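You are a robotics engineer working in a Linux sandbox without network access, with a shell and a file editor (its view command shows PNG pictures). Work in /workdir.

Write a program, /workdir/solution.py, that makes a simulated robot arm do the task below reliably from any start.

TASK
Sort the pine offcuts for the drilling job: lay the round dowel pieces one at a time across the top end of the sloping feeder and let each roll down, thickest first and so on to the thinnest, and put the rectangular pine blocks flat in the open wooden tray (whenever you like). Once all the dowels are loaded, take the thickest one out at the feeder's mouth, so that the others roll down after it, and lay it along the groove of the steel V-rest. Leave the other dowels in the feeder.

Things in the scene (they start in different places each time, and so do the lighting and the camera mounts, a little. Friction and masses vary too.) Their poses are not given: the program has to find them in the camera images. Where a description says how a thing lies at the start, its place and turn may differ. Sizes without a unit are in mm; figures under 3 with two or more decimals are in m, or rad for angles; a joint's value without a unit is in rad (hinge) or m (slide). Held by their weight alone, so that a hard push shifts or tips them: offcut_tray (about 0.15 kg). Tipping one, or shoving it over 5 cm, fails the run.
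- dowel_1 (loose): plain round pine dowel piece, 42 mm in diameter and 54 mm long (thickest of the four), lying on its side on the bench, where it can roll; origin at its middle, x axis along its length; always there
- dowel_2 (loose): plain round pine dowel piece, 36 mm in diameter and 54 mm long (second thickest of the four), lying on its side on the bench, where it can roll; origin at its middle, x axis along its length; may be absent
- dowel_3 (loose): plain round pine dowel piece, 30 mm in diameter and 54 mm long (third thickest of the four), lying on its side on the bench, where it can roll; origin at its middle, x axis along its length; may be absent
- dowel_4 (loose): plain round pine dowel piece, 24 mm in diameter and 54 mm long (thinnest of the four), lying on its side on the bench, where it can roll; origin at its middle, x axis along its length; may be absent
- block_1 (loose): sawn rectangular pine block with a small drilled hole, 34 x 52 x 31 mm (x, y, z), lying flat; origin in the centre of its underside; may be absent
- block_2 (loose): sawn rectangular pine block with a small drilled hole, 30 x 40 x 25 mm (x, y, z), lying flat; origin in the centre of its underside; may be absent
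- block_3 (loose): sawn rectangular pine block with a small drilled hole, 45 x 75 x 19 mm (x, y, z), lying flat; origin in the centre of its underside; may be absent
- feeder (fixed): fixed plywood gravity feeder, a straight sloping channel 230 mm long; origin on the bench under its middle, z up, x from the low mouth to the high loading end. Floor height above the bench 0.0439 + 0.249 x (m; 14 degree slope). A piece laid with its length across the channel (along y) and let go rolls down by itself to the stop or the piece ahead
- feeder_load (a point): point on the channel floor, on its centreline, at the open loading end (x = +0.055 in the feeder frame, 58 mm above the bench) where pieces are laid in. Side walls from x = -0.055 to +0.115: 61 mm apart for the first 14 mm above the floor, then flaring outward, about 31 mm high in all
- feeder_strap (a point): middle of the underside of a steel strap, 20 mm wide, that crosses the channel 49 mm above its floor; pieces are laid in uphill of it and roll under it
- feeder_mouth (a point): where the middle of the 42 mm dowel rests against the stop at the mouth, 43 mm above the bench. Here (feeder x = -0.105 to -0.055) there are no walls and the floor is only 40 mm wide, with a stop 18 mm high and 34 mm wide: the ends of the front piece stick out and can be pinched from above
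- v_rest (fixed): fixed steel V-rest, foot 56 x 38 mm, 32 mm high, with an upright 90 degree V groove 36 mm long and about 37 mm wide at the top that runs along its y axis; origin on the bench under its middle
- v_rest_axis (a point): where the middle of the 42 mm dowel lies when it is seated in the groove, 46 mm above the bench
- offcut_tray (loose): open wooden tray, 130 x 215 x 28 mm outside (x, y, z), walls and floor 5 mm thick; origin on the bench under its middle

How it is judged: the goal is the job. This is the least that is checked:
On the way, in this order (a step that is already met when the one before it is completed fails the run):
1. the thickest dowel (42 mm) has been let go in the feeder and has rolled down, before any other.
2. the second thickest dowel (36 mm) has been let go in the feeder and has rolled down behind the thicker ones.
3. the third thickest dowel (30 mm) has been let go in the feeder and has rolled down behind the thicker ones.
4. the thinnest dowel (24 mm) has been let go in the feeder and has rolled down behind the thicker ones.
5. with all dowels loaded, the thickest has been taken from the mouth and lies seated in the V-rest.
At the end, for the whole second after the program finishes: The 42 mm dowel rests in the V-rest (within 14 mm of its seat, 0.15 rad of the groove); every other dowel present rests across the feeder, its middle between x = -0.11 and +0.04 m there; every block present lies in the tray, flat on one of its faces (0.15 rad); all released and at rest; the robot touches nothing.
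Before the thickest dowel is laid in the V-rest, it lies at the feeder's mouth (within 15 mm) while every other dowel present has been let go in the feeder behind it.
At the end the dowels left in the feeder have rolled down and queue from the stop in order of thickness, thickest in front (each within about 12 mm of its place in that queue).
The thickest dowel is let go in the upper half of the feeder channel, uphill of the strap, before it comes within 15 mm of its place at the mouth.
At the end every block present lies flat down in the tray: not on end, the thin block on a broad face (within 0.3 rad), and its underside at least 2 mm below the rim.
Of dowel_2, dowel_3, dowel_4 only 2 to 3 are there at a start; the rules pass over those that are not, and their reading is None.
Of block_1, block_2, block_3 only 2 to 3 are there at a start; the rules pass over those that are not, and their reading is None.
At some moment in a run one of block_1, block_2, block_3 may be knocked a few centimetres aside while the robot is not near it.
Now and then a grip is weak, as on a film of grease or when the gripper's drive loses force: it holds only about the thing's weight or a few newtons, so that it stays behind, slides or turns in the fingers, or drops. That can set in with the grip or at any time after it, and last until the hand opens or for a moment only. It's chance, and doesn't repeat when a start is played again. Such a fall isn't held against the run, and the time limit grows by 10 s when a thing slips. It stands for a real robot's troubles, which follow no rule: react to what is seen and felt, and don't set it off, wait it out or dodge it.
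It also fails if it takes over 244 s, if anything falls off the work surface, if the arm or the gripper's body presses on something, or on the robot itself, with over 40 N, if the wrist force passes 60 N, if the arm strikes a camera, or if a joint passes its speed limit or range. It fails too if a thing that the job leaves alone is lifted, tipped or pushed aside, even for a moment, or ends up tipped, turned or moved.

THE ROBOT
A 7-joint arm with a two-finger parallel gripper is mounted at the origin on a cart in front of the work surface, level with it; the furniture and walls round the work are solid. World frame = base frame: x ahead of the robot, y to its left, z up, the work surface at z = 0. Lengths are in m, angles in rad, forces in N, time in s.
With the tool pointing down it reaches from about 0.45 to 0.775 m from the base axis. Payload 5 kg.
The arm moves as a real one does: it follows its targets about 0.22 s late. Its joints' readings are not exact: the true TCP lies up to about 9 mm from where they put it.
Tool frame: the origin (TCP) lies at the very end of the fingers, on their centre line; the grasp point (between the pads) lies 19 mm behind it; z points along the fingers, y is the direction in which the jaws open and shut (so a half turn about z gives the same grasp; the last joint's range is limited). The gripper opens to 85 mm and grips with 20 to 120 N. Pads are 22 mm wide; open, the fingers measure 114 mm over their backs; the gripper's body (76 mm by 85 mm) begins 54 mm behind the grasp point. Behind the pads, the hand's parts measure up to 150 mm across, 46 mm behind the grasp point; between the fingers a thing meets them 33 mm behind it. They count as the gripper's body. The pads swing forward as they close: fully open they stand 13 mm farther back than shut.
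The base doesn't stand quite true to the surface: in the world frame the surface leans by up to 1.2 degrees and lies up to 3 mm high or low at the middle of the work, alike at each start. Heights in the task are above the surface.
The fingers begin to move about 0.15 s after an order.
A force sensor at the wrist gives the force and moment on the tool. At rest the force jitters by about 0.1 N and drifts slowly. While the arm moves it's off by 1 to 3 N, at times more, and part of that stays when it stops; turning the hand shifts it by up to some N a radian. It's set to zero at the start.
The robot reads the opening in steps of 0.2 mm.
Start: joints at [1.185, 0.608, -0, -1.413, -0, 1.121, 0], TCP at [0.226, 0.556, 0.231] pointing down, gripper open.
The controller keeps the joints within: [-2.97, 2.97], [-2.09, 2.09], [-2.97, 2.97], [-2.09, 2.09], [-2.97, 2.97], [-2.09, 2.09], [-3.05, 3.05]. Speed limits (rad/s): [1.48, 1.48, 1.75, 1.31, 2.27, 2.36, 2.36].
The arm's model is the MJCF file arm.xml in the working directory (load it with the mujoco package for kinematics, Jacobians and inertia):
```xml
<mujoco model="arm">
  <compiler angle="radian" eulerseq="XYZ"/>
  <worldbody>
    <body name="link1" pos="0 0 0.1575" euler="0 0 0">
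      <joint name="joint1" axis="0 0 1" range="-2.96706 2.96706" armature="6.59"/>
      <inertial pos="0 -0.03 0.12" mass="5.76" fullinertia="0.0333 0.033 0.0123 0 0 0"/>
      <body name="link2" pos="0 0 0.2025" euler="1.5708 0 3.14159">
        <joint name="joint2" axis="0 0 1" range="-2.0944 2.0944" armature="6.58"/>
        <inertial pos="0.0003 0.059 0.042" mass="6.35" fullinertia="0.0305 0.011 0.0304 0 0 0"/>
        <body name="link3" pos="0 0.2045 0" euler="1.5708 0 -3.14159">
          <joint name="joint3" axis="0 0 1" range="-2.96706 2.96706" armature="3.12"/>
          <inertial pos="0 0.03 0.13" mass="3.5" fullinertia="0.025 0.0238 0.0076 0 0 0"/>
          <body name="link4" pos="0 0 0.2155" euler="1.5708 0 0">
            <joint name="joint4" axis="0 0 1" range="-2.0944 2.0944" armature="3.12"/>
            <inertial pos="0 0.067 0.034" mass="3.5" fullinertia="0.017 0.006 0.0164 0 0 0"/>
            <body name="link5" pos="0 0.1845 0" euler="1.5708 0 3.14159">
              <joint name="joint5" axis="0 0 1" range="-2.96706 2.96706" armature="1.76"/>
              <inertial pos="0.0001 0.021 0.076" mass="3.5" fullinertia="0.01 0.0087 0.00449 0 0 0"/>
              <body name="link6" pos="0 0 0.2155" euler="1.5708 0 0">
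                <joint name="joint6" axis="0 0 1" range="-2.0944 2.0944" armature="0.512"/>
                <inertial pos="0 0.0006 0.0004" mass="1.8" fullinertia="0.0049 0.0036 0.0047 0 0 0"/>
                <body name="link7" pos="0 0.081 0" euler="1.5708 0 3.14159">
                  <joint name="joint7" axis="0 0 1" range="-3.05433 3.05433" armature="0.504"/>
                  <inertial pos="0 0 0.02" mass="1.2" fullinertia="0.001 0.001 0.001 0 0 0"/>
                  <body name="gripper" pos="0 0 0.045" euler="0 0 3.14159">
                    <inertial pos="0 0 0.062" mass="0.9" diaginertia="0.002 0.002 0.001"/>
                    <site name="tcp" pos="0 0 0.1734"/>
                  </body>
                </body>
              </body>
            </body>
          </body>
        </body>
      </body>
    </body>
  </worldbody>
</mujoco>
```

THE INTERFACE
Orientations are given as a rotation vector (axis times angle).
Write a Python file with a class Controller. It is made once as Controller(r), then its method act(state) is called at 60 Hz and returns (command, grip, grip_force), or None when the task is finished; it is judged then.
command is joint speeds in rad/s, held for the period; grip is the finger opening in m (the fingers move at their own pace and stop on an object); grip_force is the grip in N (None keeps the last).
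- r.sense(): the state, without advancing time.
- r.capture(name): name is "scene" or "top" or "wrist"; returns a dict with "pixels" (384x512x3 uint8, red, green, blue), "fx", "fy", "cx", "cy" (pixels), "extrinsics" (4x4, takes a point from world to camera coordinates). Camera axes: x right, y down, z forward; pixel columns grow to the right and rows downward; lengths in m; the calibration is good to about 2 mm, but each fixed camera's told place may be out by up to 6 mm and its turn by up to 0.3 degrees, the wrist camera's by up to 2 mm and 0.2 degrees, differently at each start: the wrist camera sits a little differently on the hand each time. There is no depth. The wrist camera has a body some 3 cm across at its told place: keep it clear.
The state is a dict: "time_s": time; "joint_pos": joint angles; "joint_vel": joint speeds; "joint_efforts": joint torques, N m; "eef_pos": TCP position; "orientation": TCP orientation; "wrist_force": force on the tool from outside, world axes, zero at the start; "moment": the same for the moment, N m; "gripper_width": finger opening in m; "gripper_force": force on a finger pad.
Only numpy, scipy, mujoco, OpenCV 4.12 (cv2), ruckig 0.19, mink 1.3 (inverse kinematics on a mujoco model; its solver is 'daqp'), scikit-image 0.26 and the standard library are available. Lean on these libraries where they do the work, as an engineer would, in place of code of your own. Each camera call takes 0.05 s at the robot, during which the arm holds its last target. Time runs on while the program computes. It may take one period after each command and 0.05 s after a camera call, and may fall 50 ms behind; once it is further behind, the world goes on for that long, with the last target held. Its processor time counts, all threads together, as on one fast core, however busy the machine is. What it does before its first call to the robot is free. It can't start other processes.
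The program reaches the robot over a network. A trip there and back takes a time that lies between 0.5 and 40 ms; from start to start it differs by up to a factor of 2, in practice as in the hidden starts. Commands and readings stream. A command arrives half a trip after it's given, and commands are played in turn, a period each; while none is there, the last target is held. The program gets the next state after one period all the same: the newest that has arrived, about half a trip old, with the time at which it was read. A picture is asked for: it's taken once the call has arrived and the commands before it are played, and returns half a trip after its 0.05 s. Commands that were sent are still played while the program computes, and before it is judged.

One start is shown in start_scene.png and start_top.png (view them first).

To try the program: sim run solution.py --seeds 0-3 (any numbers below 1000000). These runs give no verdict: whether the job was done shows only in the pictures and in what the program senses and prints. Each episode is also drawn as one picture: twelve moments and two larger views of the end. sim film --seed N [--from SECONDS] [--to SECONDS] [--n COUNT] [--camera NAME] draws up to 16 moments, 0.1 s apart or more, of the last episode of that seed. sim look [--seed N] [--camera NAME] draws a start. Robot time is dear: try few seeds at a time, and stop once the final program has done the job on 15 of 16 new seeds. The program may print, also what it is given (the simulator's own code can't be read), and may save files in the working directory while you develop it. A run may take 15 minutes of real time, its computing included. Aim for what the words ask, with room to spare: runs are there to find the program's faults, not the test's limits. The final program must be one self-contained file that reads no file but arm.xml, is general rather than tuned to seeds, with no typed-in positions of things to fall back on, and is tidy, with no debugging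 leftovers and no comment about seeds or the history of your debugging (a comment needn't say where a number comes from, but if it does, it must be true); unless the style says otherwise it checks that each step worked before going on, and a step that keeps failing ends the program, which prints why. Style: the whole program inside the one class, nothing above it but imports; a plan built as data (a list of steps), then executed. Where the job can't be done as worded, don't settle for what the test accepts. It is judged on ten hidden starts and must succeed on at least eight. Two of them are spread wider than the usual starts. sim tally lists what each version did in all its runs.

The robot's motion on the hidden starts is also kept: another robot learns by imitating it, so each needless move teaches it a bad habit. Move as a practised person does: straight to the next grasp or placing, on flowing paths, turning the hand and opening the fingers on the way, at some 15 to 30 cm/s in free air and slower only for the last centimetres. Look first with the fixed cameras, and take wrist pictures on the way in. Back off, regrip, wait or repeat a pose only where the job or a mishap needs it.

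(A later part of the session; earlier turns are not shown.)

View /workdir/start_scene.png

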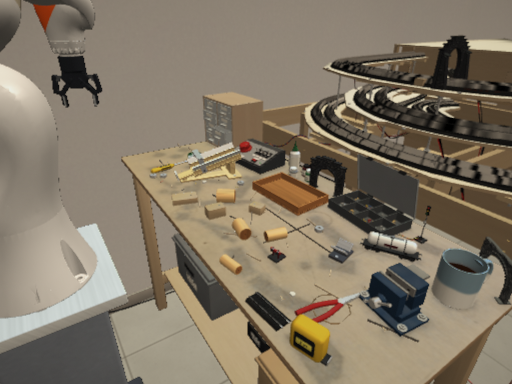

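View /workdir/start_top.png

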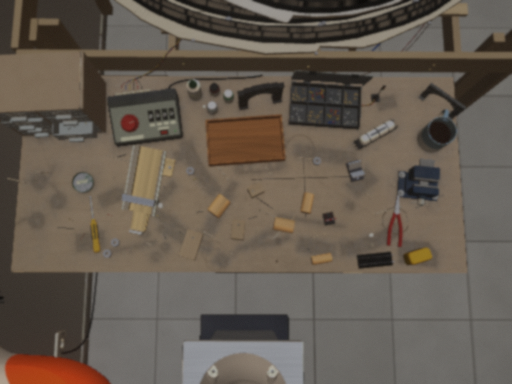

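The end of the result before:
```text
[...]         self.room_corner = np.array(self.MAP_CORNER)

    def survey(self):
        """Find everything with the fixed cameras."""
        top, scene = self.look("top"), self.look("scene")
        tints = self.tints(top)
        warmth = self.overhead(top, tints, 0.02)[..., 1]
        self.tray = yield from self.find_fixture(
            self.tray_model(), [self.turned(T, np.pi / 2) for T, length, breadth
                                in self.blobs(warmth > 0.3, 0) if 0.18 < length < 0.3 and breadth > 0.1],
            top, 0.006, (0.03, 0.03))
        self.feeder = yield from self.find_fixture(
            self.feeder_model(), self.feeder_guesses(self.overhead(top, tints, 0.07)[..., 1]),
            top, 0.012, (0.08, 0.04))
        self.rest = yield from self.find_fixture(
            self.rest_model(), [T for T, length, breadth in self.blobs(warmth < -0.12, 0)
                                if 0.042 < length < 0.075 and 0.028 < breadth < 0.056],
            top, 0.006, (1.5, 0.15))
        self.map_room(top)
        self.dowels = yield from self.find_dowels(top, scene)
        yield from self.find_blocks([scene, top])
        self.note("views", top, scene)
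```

```bash
cd /workdir && sed -n 210,575p dev/plan.py
```

```bash
cd /workdir && cat dev/shots.py dev/stub.py dev/replay.py dev/off.py; grep -E "tray" /tmp/out_4-7.txt | head -70; sim tally
```

```text
        """First close look at a piece: take another, unclaimed size if that fits clearly better."""
        if piece.kind == "dowel":
            models = [self.dowel_model(d) for d in self.DOWEL_DIAMETERS if abs(d - piece.size[1]) < 0.007]
        else:
            models = [self.block_model(size) for size in self.BLOCK_SIZES]
        taken = [t.name for t in self.things]
        found = []
        for model in [piece] + [m for m in models if m.name not in taken]:
            T = self.frame((0, 0, (model.size[2] - piece.size[2]) / 2)) @ piece.T
            screens = [self.screens(piece, T, view)]
            score, T = yield from self.search(model, self.turns(T, 0.2, 0.1), self.grid(reach, 0.002), [view],
                                              self.level_sigma(T, 0.01, 0.003, 0.1), screens=screens)
            found.append((score + 0.08 * (model is piece), T, model))
            if score > 0.7:
                break
        score, T, model = max(found, key=lambda f: f[0])
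        self.note("size", [round(f[0], 2) for f in found], model.name, (T - piece.T)[:3, 3] * 1000)
        if score > 0.62:
            if piece.kind == "dowel" and model is piece:
                self.shift_survey((T - piece.T)[:3, 3])
            vars(piece).update(vars(model), T=T, sighted=True)

    def sight_piece(self, piece, view, reach):
        """As sight, but a piece that has been moved a few centimetres is found as well."""
        if np.linalg.norm(piece.T[:2, 3] - self.feeder.T[:2, 3]) < 0.16:
            yield from self.sight(self.feeder, view, 0.008 if self.feeder.sighted else 0.02)
        if not piece.sighted:
            yield from self.confirm_size(piece, view, reach)
        if (yield from self.sight(piece, view, min(reach, 0.01))):
            return
        score, T = yield from self.find_lost(piece, [view])
        self.note("wide", score, T)
        if score < 0.6:
            piece.lost = True
            raise RuntimeError(f"the {piece.name} is not where it was")
        piece.T, piece.sighted = T, True

    def sight_held(self, view):
        """Measure how the held piece sits between the fingers; it may have slid or turned."""
        T = view.hand @ self.in_hand
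        axes = np.abs(self.in_hand[1, :3]) > 0.7
        sigma = np.concatenate([np.where(axes, 0.002, 0.004), np.where(axes, 0.1, 0.01)])
        sideways = np.linspace(-0.003, 0.003, 9)[:, None] * view.hand[:3, 1]
        shifts = (sideways[:, None] + self.grid(0.002, 0.001, view.hand[:3, [0, 2]].T)).reshape(-1, 3)
        score, fitted = yield from self.search(self.held, [T], shifts, [view], sigma)
        T = self.frame(((fitted - T)[:3, 3] @ view.hand[:3, 1]) * view.hand[:3, 1]) @ T
        first = score
        if score < 0.6:
            poses = [T @ self.frame(rotvec=self.in_hand[1, :3] * angle) for angle in np.linspace(-0.9, 0.9, 19)]
            shifts = self.grid(0.015, 0.0015, view.hand[:3, [0, 2]].T) + 0.008 * view.hand[:3, 2]
            again = yield from self.search(self.held, poses, shifts, [view], sigma, tries=3)
            if again[0] > score + 0.08:
                score, fitted = again
        self.note("held", first, score, (np.linalg.inv(view.hand) @ (fitted - T))[:3, 3] * 1000, Rotation.from_matrix(T[:3, :3].T @ fitted[:3, :3]).as_rotvec())
        if score > 0.45:
            self.in_hand = np.linalg.inv(view.hand) @ fitted
            self.pad_centre = self.in_hand[1, 3]

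    def find_in_channel(self, dowel, view):
        """Score and pose of a dowel anywhere along the feeder's floor, from its place in the queue up."""
        T = self.queue_pose(dowel)
        slope, across = self.channel()[:3, :2].T
        top = (self.channel_pose(dowel, 0.1) - T)[:3, 3] @ slope
        shifts, sigma = self.grid(0.01, 0.002, (slope, 0.5 * across)), self.level_sigma(T, 0.005, 0.001, 0.1)
        found = [(yield from self.search(dowel, [T], shifts, [view], sigma))]
        for along in np.arange(0.02, top, 0.02) if found[0][0] < 0.58 else ():
            poses = self.turns(self.frame(along * slope) @ T, 0.45, 0.15)
            found.append((yield from self.search(dowel, poses, shifts, [view], sigma)))
        return max(found, key=lambda f: f[0])

    def find_lost(self, piece, views):
        """The best match for a piece that may have gone anywhere and have any side up."""
        hints = [(p, 0.024) for view in views for p in self.spots(view, piece.kind, 3, True)]
        hints.sort(key=lambda hint: np.linalg.norm(hint[0] - piece.T[:3, 3]))
        hints.insert(min(len(hints), 1), (piece.T[:3, 3], 0.06))
        quarter = np.pi / 2
        tumbled = [(0, quarter, 0)] + [(quarter, 0, 0)] * (piece.kind == "block")
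        found = []
        for stances, (point, reach) in itertools.product(([(0, 0, 0)], tumbled), hints):
            found.append((yield from self.find_near(piece, point, views, reach, stances)))
            if found[-1][0] > 0.74:
                return found[-1]
        if piece.kind == "dowel":
            found.append((yield from self.find_in_channel(piece, views[-1])))
            if self.queue:
                T = self.frame(0.028 * self.channel()[:3, 2]) @ self.channel_pose(piece, -0.05)
                shifts = self.grid(0.05, 0.002, self.channel()[:3, ::2].T * [[1], [0.2]])
                score, T = yield from self.search(piece, self.turns(T, 0.3, 0.1), shifts, views,
                                                  self.level_sigma(T, 0.005, 0.003, 0.1, 0.1), tries=2)
                found.append((score - 0.1, T))
            T = self.seat_pose()
            found.append((yield from self.search(piece, [T], self.grid(0.012, 0.002), views,
                                                 self.level_sigma(T, 0.005, 0.002, 0.1, 0.05))))
        point = max(found, key=lambda f: f[0])[1][:3, 3]
        if self.distance(point[None], self.solids_of(self.others(piece))).min() < piece.radius:
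            leaning = [(0, 0.3, 0), (0, 0.6, 0)] + [(0.3, 0, 0), (0.6, 0, 0)] * (piece.kind == "block")
            score, T = yield from self.find_near(piece, point, views, 0.015, leaning, lean=0.15)
            found.append((score - 0.05, T))
        return max(found, key=lambda f: f[0])

    def pale(self, view, points, solids):
        """Of points inside the tray: which are in sight, and which of those show pine, not tray."""
        uv = self.project(view, points)[None]
        seen = (self.sample(view.clear, uv)[0] > 0.99) & ~self.hidden(points, view.eye, solids)
        red, _, blue = np.log((self.sample(view.pixels, uv)[0] + 8.0) / (view.bench + 8)).T
        return seen, seen & (red - blue < 0.3) & (red > -0.7)

    def still_stowed(self, block, views):
        face = self.grid(0.008, 0.004) + block.T[:3, 3] + (0, 0, self.rest_height(block, block.T))
        seen, pale = np.sum([self.pale(view, face, view.screens) for view in views], axis=(0, 2))
        return pale >= 0.5 * seen

    def follow_stowed(self, views):
        """Pine where the tray should be bare means that a stowed block was knocked: find it anew."""
        x, y = np.meshgrid(np.linspace(-0.051, 0.051, 18), np.linspace(-0.093, 0.093, 32))
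        points = self.apply(self.tray.T, np.stack([x.ravel(), y.ravel(), np.full(x.size, 0.02)], 1))
        for view in views if self.stowed() else ():
            margin = 0.004 if view.name == "wrist" else 0.008
            known = [solid for b in self.stowed() for solid in self.placed(b.T, b.solids, margin)]
            if self.held is not None:
                known += self.placed(view.hand @ self.in_hand, self.held.solids, margin)
            beyond = view.eye + (points - view.eye) * (view.eye[2] - self.tray.T[2, 3]) / (view.eye[2] - points[:, 2:])
            stray = self.pale(view, points, view.screens)[1] & ~self.hidden(beyond, view.eye, known)
            self.note("stray", view.name, stray.sum())
            if stray.sum() >= 8:
                found = []
                for block in self.stowed():
                    moved = 0.15 * (not self.still_stowed(block, views))
                    score, T = yield from self.find_near(block, points[stray].mean(0), [view], 0.036)
                    found.append((score + moved, T, block))
                score, T, block = max(found, key=lambda f: f[0])
                self.note("followed", block.name, score, T)
                if score > 0.55:
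                    block.T = T

    def relocate(self, piece):
        """Look for a lost piece: from above where it was, over the queue if it may have rolled there,
        with the fixed cameras, and last with the arm out of their way."""
        def vantage(point, yaw):
            return self.from_coordinates([*point[:2], max(self.safe_height(point, point) + 0.02, 0.12), yaw, 0, 0])

        above = vantage(self.commanded()[:3, 3], self.path.current_position[3])
        aside = above.copy()
        aside[:3, 3] = (self.feeder if piece.T[1, 3] < 0.1 else self.rest).T[:3, 3] + (0, 0, 0.2)
        looks = [(above, ["wrist"]), (None, ["scene", "top"]), (aside, ["scene", "top"])]
        if piece.kind == "dowel" and self.distance(piece.T[None, :3, 3], self.solids_of([self.feeder]))[0] < 0.07:
            looks.insert(1, (vantage(self.channel_pose(piece, -0.08)[:3, 3], self.heading(self.feeder.T)), ["wrist"]))
        for pose, cameras in looks:
            if pose is not None:
                yield from self.travel(pose, 0.07)
                yield from self.until(lambda: not self.moving())
            score, T = yield from self.find_lost(piece, [self.look(name) for name in cameras])
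            self.note("relocate", cameras, score, T, T[2, :3])
            close = cameras == ["wrist"]
            illusion = not close and not piece.sighted and np.linalg.norm((T - piece.T)[:2, 3]) < 0.02
            if score > (0.62 if close else 0.5) and not illusion:
                piece.T, piece.lost, piece.sighted = T, False, piece.sighted or close
                return
        if piece.kind == "dowel" or piece.sighted:
            raise RuntimeError(f"the {piece.name} is not to be found")
        self.things.remove(piece)

    # ---------------------------------------------------------------- choosing grasps and places

    @functools.cache
    def hand_cloud(self, width):
        """Points on the hand's surface, in the tool frame, the fingers' first."""
        points = []
        for T, half in self.hand_solids(width):
            ticks = [np.linspace(-h, h, int(h / 0.006) + 2) for h in half]
            box = np.stack(np.meshgrid(*ticks), -1).reshape(-1, 3)
            points.append(self.apply(T, box[np.isclose(np.abs(box), half).any(1)]))
        return np.vstack(points)

    def clearance(self, cloud, hand, way, skip, enough):
        """The least gap between these hand points and anything but one thing, here and on the way
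        in. Gives up once it is less than enough."""
        solids = self.solids_of([t for t in self.others(skip)
                                 if np.linalg.norm(t.T[:2, 3] - hand[:2, 3]) < t.radius + 0.13])
        gap = np.inf
        for back in (0, 0.02, 0.04):
            points = self.apply(hand, cloud) - back * way
            over = points[:, 2] - self.bench_height - self.CLUTTER_HEIGHT
            gap = min(gap, np.hypot(self.room_at(points, edge=False), np.maximum(over, 0)).min())
            if solids:
                gap = min(gap, self.distance(points[over < 0.09], solids).min(initial=np.inf))
            if gap < enough:
                break
        return gap

    def reachable(self, hand):
        wrist = hand[:3, 3] - 0.2994 * hand[:3, 2]
        return (0.425 < np.linalg.norm(wrist - (0, 0, 0.36)) < 0.8 and -hand[2, 2] > np.cos(self.MAX_TILT)
                and abs(self.coordinates(hand)[3] - np.arctan2(wrist[1], wrist[0])) < 2.88)

    def level_axes(self, piece):
        """Indices of a piece's two most level axes."""
        return np.sort(np.abs(piece.T[2, :3]).argsort()[:2])

    @staticmethod
    def grasp_yaw(piece, grasp):
        return np.arctan2(piece.T[1, grasp.axis], piece.T[0, grasp.axis]) + grasp.turn

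    def grasp_pose(self, piece, grasp):
        """Hand pose for a grasp, with the fingertips as low as is safe."""
        yaw = self.grasp_yaw(piece, grasp)
        hand = self.from_coordinates([0, 0, 0, yaw, grasp.roll, grasp.pitch])
        dip = (grasp.opening / 2 + 0.008) * abs(hand[2, 1]) + 0.011 * abs(hand[2, 0])
        if self.lies_well(piece, piece.T):
            below, least = self.rest_height(piece, piece.T) - 0.005, 0.002
        else:
            below, least = piece.size[self.level_axes(piece).sum() - grasp.axis] / 2 - 0.003, -0.003
        depth = min((below - dip) / -hand[2, 2], 0.014)
        hand[:3, 3] = piece.T[:3, 3] + hand[:3, :3] @ (0, -self.pad_centre, depth + self.setback(grasp.width))
        hand[:3, 3] += grasp.shift * np.array([np.cos(yaw), np.sin(yaw), 0])
        return hand if depth > least else None

    def grasp_options(self, piece, by_ends):
        """(cost, grasp) for the ways to take a piece. One that stands on end is taken at a slant,
        so that the opposite slant lays it down."""
        standing = not self.lies_well(piece, piece.T)
        axes = self.level_axes(piece)
        for axis, turn, slack in itertools.product(axes, (-np.pi / 2, np.pi / 2), (0.022, 0.012)):
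            width, length = piece.size[axis], piece.size[axes.sum() - axis]
            at_ends = piece.kind == "dowel" and axis == 0
            cost = 0.5 * (slack < 0.02) + 20 * abs(piece.T[2, axis]) * (piece.kind == "block" or at_ends)
            cost += 8 * (at_ends != by_ends) if piece.kind == "dowel" else 50 * width
            if standing:
                ways = [(0, pitch, 0) for pitch in (-0.75, 0.75) if piece.kind == "dowel" or length < 0.036]
            elif piece.kind == "dowel" and not at_ends:
                ways = [(roll, 0, shift) for roll in (0, -0.12, 0.12, -0.25, 0.25) for shift in (0, -0.01, 0.01)]
            else:
                shifts = (0,) if at_ends else np.linspace(-1, 1, 5) * (length / 2 - 0.009)
                ways = [(0, 0, shift) for shift in shifts] + [(0, pitch, 0) for pitch in (-0.25, 0.25, -0.45, 0.45)]
            for roll, pitch, shift in ways:
                yield cost + 6 * abs(roll + pitch) + 80 * abs(shift), SimpleNamespace(
                    axis=axis, turn=turn, roll=roll, pitch=pitch, shift=shift, width=width,
                    opening=min(width + slack, 0.085))

    def choose_grasp(self, piece, by_ends, next_yaw):
        """The plainest grasp with the least turning that leaves room round the hand."""
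        options = []
        for cost, grasp in self.grasp_options(piece, by_ends):
            yaw = self.near_azimuth(self.grasp_yaw(piece, grasp), piece.T)
            turning = abs(yaw - self.path.current_position[3]) + (0 if next_yaw is None else abs(yaw - next_yaw))
            options.append((cost + 0.4 * turning, grasp))
        best_gap, best = 0.0, None
        for _, grasp in sorted(options, key=lambda o: o[0]):
            hand = self.grasp_pose(piece, grasp)
            if hand is not None and self.reachable(hand):
                gap = self.clearance(self.hand_cloud(grasp.opening), hand, hand[:3, 2], piece, best_gap)
                if gap > best_gap + 0.0005:
                    best_gap, best = gap, grasp
                if gap > 0.005:
                    break
            yield from self.share_time()
        self.note("grasp", best, best_gap)
        if best is None:
            raise RuntimeError(f"there is no room to grasp the {piece.name}")
        return best

    def held_well(self, by_ends):
        """A dowel fits between the feeder's walls only if held square across its round, and into the
        V-rest only if held by its ends. A block must go into the tray with the hand fairly upright."""
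        up, level = self.held_axes()
        return abs(level[int(by_ends)]) > 0.93 if up is None else abs(up[2]) > 0.87

    def aligned(self, hand, own, wanted, centre):
        """The least turn of the hand that brings a direction fixed in it onto the wanted one (either
        way round), placed so that the held piece's middle is at the centre."""
        now = hand[:3, :3] @ own
        turn = Rotation.align_vectors(wanted * np.sign(now @ wanted), now)[0]
        hand = self.frame(rotvec=turn.as_rotvec()) @ hand
        hand[:3, 3] = centre - hand[:3, :3] @ self.in_hand[:3, 3]
        return hand

    def hand_at_feeder(self):
        """Square to the sloping floor, with the camera where it sees the channel on the way out."""
        T = self.channel_pose(self.held, self.LOAD_AT)
        hand = self.channel() @ self.frame(rotvec=(0, 0, np.pi / 2)) @ self.DOWN
        return self.aligned(hand, self.in_hand[:3, 0], T[:3, 0], T[:3, 3])

    def held_axes(self):
        """The held piece's direction that is to end up vertical, and one to lie along a heading,
        in the tool frame."""
        axes = self.in_hand[:3, :3].T
        if self.held.kind == "dowel":
            return None, axes[0]
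        closing = np.abs(axes[:, 1]).argmax()
        ups = [k for k in range(3) if k != closing and self.held.size[k] < 0.036]
        return axes[max(ups, key=lambda k: abs(axes[k, 2]))], axes[closing]

    def hand_to_lay(self, T):
        """Hand pose that lays the held piece level at T, turning the hand least. T's x axis gives a
        dowel's length, or the direction in which a block is gripped."""
        up, level = self.held_axes()
        hands = []
        for flip in (0, np.pi):
            yaw = self.heading(T) + flip - (np.pi / 2 if abs(level[1]) > 0.7 else 0)
            hand = self.from_coordinates([0, 0, 0, yaw, 0, 0])
            own, wanted = (level, T[:3, 0]) if up is None else (up, T[:3, 2])
            hands.append(self.aligned(hand, own, wanted, T[:3, 3]))
        return min(hands, key=lambda h: abs(self.coordinates(h)[3] - self.path.current_position[3])
                   + 10 * (not self.reachable(h)))

    def lying_height(self):
        up, _ = self.held_axes()
        return self.held.size[1] / 2 if up is None else np.abs(up @ self.in_hand[:3, :3]) @ self.held.size / 2

    def load_cloud(self):
        """Points on the held piece and on the fingers as they let it go, in the tool frame."""
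        fingers = self.hand_cloud(round(self.held_width, 3) + 0.008)
        return np.vstack([self.apply(self.in_hand, self.held.points), fingers[fingers[:, 2] > -0.04]])

    def free_slot(self):
        """A pose in the tray's frame for the held block, packed towards one end of the tray."""
        height, stowed = self.TRAY_WALL + self.lying_height(), self.stowed()
        to_tray = np.linalg.inv(self.tray.T)
        first = (stowed[0].T if stowed else self.hand())[:3, 3]
        end, near = np.sign(self.apply(to_tray, first)[1]), np.sign(to_tray[0, 3])
        cloud = self.hand_cloud(round(self.held_width, 3) + 0.008)
        high, low = cloud[cloud[:, 2] <= -0.04], self.load_cloud()
        solids = self.solids_of([self.tray] + stowed)[1:]
        options = []
        for yaw in (0, np.pi / 2):
            hand = self.hand_to_lay(self.tray.T @ self.frame((0, 0, height), (0, 0, yaw)))
            turning = abs(self.coordinates(hand)[3] - self.path.current_position[3])
            options += [(-end * y - 0.5 * near * x + 0.03 * turning, (x, y, height), yaw, hand)
                        for x in np.linspace(-0.036, 0.036, 7) for y in np.linspace(-0.072, 0.072, 19)]
        for margin in (0.009, 0.004):
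            for _, place, yaw, centred in sorted(options, key=lambda o: o[0]):
                hand = self.frame(self.tray.T[:3, :2] @ place[:2]) @ centred
                if (all(self.distance(self.apply(hand, points), solids).min() > margin for points in (low[::5], low))
                        and self.reachable(hand)
                        and self.clearance(high, hand, self.way_down(hand), None, margin) >= margin):
                    return self.frame(place, (0, 0, yaw))
                yield from self.share_time()
        raise RuntimeError("there is no room left in the tray")

    def clear_spot(self):
        """A pose on the bench close by where the held piece can be taken from any side."""
        _, level = self.held_axes()
        hand = self.hand()
        points = self.grid(0.25, 0.01) + (*hand[:2, 3], self.bench_height + self.lying_height())
        room = np.minimum(self.distance(points, self.solids_of(self.others(None))), self.room_at(points))
        merit = np.minimum(room, 0.08) - 0.08 * np.linalg.norm(points - hand[:3, 3], axis=1)
        merit[np.abs(np.hypot(points[:, 0], points[:, 1]) - 0.59) > 0.11] = -1
        yaw = self.coordinates(hand)[3] + (np.pi / 2 if abs(level[1]) > 0.7 else 0)
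        cloud = self.hand_cloud(round(self.held_width, 3) + 0.014)
        for k in np.argsort(-merit)[:300]:
            spot = self.frame(points[k], (0, 0, yaw))
            hand = self.hand_to_lay(spot)
            if self.reachable(hand) and self.clearance(cloud, hand, self.way_down(hand), None, 0.01) >= 0.01:
                return spot
            yield from self.share_time()
        raise RuntimeError(f"there is nowhere to set the {self.held.name} down")

    # ---------------------------------------------------------------- picking and placing

    def fetch(self, piece, by_ends=False, next_yaw=None):
        """Get a piece into the hand. If the only possible hold won't do for what comes next, set
        the piece down in the clear and take it again."""
        for _ in range(4):
            if self.held is None:
                yield from self.pick(piece, by_ends, next_yaw)
            if self.held_well(by_ends):
```

```text
from off import *
D=pickle.load(open(sys.argv[1],'rb'));d=pickle.load(open('data/s0.pkl','rb'));c=Controller(Fake(d));c.verbose=0;c.resumed=1e9;c.room=np.ones((2,350,700));c.room_corner=np.array(c.MAP_CORNER)
M={t.name:t for t in [c.tray_model(),c.rest_model(),c.feeder_model(),*map(c.dowel_model,c.DOWEL_DIAMETERS),*map(c.block_model,c.BLOCK_SIZES)]}
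def load(i,nxt=1):
    shot,st,th,held=D['shots'][i];name={271:'wrist',498:'top',335:'scene'}[int(shot['fx'])];d[name]=shot;c.state=st;v=c.look(name)
    th=D['shots'][min(i+nxt,len(D['shots'])-1)][2];c.things=[];c.held=None
    for n,T in th: M[n].T=T;c.things.append(M[n])
    if held: c.held=M[held[0]];h=D['shots'][i+nxt][3];c.in_hand=(h or held)[1];c.held.T=v.hand@c.in_hand
    return v
if __name__=='__main__':
    ims=[]
    for i in eval(sys.argv[2]):
        v=load(i);im=draw(c,v,c.things,2)[:660,112:912].copy();cv2.putText(im,str(i),(5,20),0,.7,(0,0,255),2);ims.append(im)
    if len(ims)%2: ims.append(ims[0]*0)
    cv2.imwrite('/tmp/o.png',np.vstack([np.hstack(ims[i:i+2]) for i in range(0,len(ims),2)]))
    def __init__(self, r):
        self.robot=r; self.model=mujoco.MjModel.from_xml_path('arm.xml'); self.data=mujoco.MjData(self.model)
        self.state=r.sense(); self.things=[]; self.held=None; self.bench_height=0;self.resumed=0
        self.camera_shift={'top':np.zeros(3),'scene':np.zeros(3)}
        self.mount=np.linalg.inv(r.capture('wrist')['extrinsics']@self.hand_frame())
    def hand_frame(self): return self.frame(self.state['eef_pos'],self.state['orientation'])
    def moving(self): return False
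    def note(self,*a):
        if self.verbose: print(*[x[:3,3] if getattr(x,'shape',0)==(4,4) and x[3,3]==1 else round(x,3) if isinstance(x,float) else [float(y) for y in x] if isinstance(x,list) else x for x in a])
from shots import *
c.verbose=1;c.feeder=M['feeder'];c.room_corner=np.zeros(2)
for n,ids in (('feeder',[4,5,9,10,19,20,34,35]),('tray',[24,25,31,32]),('V-rest',[36,37])):
    load(ids[0],0);T=M[n].T.copy();M[n].sighted=False
    for i in ids:
        v=load(i,0);M[n].T=T;t=time.process_time();run(c.sight(M[n],v,.008 if M[n].sighted else .018));T=M[n].T;print('      ',i,round(time.process_time()-t,3),T[2,:2])
        if c.held: run(c.sight_held(v))
import pickle,sys,time,cv2,numpy as np
cv2.setNumThreads(1)
np.set_printoptions(precision=3,suppress=True,linewidth=150)
exec(open('/workdir/debug.py').read())
class Fake:
    def __init__(s,d): s.d=d
    def sense(s): return s.d['state']
    def capture(s,n): return s.d[n]
def run(g):
    try:
        while 1: next(g)
    except StopIteration as e: return e.value
def draw(c,v,things,f=3):
    im=cv2.resize(v.pixels[...,::-1],None,fx=f,fy=f,interpolation=cv2.INTER_CUBIC)
    for t in things:
        p,n=c.outline(t,t.T,v,c.screens(t,t.T,v))
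        for u in c.project(v,p): cv2.circle(im,tuple(((u+.5)*f-.5).round().astype(int)),1,(0,255,0),-1)
    return im
if __name__=='__main__':
    ims=[]
    for i in eval(sys.argv[1]):
        c=Controller(Fake(pickle.load(open(f'data/s{i}.pkl','rb'))));c.verbose=len(sys.argv)>2
        t=time.process_time();c.resumed=1e9
        try: run(c.survey())
        except RuntimeError as e: print(i,e);continue
        print('==',i,round(time.process_time()-t,2),[t.name for t in c.dowels+c.blocks])
        ims.append(np.hstack([draw(c,c.views[0],c.things,2)[200:560,180:800],draw(c,c.views[1],c.things,2)[250:610,300:780]]))
    cv2.imwrite('/tmp/o.png',np.vstack(ims[:5]))
    0.05 #1 tray [0.48] [ 0.684 -0.012 -0.   ]
    30.20 #19 sight tray 0.6665 [ 0.888  9.601 -4.981] [ 0.695 -0.013 -0.007] 3.1154
    30.60 #20 sight tray 0.5965 [ 2.047 -0.766  1.717] [ 0.697 -0.013 -0.005] 3.118
    34.93 #25 stray scene 0
    34.93 #25 stray top 0
    36.86 #26 sight tray 0.6561 [-1.274 -4.24   4.602] [ 0.696 -0.018 -0.   ] 3.1123
    36.88 #26 stray wrist 0
    37.21 #27 sight tray 0.695 [0.39  0.75  1.165] [ 0.696 -0.017  0.001] 3.1158
    37.23 #27 stray wrist 0
    47.82 #35 stray scene 0
    47.82 #35 stray top 0
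    0.05 #1 tray [0.45] [ 0.658 -0.026  0.   ]
    27.32 #19 sight tray 0.6751 [2.365 6.077 3.44 ] [ 0.668 -0.026  0.002] 3.0828
    27.72 #20 sight tray 0.7448 [-0.649  0.448 -0.205] [ 0.667 -0.025  0.002] 3.0817
    32.31 #25 stray scene 0
    32.31 #25 stray top 0
    34.19 #26 sight tray 0.6865 [ 0.546 -0.089 -0.62 ] [ 0.668 -0.026  0.001] 3.0835
    34.19 #26 stray wrist 0
    34.27 #27 sight tray 0.7151 [0.101 0.466 0.025] [ 0.668 -0.025  0.001] 3.0841
    34.27 #27 stray wrist 0
    38.49 #32 stray scene 0
    38.49 #32 stray top 0
    38.8 s, stow: there is no room left in the tray
    38.76 #34 stray scene 0
    38.76 #34 stray top 0
    39.0 s, stow: there is no room left in the tray
    38.98 #36 stray scene 0
    38.98 #36 stray top 0
    39.2 s, stow: there is no room left in the tray
    39.20 #38 stray scene 0
    39.20 #38 stray top 0
    39.4 s, stow: there is no room left in the tray
    39.43 #40 stray scene 0
    39.43 #40 stray top 0
    39.6 s, stow: there is no room left in the tray
    39.65 #42 stray scene 0
    39.65 #42 stray top 0
    39.9 s, stow: there is no room left in the tray
    39.90 #44 stray scene 0
    39.90 #44 stray top 0
    40.1 s, stow: there is no room left in the tray
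    40.13 #46 stray scene 0
    40.13 #46 stray top 0
    40.4 s, stow: there is no room left in the tray
    0.05 #1 tray [0.45] [0.695 0.008 0.   ]
    36.10 #24 sight tray 0.711 [-0.299 -0.367  3.025] [0.703 0.008 0.004] -3.1183
    36.20 #25 sight tray 0.697 [0.041 0.047 0.298] [0.703 0.008 0.004] -3.1194
    41.32 #30 stray scene 0
    41.32 #30 stray top 0
    43.22 #31 sight tray 0.6491 [ 0.553 -2.394 -0.375] [0.704 0.006 0.004] -3.114
    43.22 #31 stray wrist 0
    43.57 #32 sight tray 0.7436 [-0.321  2.354  0.233] [0.704 0.008 0.004] -3.1141
    43.57 #32 stray wrist 0
    54.38 #40 stray scene 0
    54.38 #40 stray top 0
    0.05 #1 tray [0.42] [ 0.681 -0.046  0.   ]
    28.59 #19 sight tray 0.705 [3.051 8.523 3.529] [ 0.691 -0.037  0.003] 3.082
    28.68 #20 sight tray 0.7099 [-0.     0.162  0.069] [ 0.691 -0.037  0.003] 3.0811
    33.47 #25 stray scene 0
    33.47 #25 stray top 0
    34.67 #26 sight tray 0.5088 [-1.963 -5.355 -2.875] [ 0.689 -0.042  0.   ] 3.0804
    34.67 #26 stray wrist 0
    35.05 #27 sight tray 0.7036 [ 0.544 -5.839  3.049] [ 0.689 -0.048  0.003] 3.0807
    35.05 #27 stray wrist 0
    40.51 #32 stray scene 0
    40.51 #32 stray top 9
    40.8 s, stow: there is no room left in the tray
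    40.81 #34 stray scene 0
    40.81 #34 stray top 0
    41.0 s, stow: there is no room left in the tray
version 1, dev/grab.py: 2 runs, on seeds 0-1; peak wrist force 0 N, highest fall 0 mm, largest shift of a thing to be left alone 0 mm
version 2, dev/grab.py: 14 runs, on seeds 2-15; peak wrist force 0 N, highest fall 0 mm, largest shift of a thing to be left alone 0 mm
version 3, dev/survey.py: 1 runs, on seeds 1; peak wrist force 2 N, highest fall 0 mm, largest shift of a thing to be left alone 0 mm
version 4, debug.py: 1 runs, on seeds 0; peak wrist force 24 N, highest fall 0 mm, largest shift of a thing to be left alone 0 mm
version 5, debug.py: 1 runs, on seeds 0; peak wrist force 48 N, highest fall 1 mm, largest shift of a thing to be left alone 0 mm
version 6, debug.py: 3 runs, on seeds 1-3; peak wrist force 64 N, highest fall 1 mm, largest shift of a thing to be left alone 9 mm
version 7, debug.py: 3 runs, on seeds 1-3; peak wrist force 34 N, highest fall 1 mm, largest shift of a thing to be left alone 9 mm
version 8, debug.py: 4 runs, on seeds 4-7; peak wrist force 42 N, highest fall 2 mm, largest shift of a thing to be left alone 0 mm
The program as it stands hasn't run.
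```

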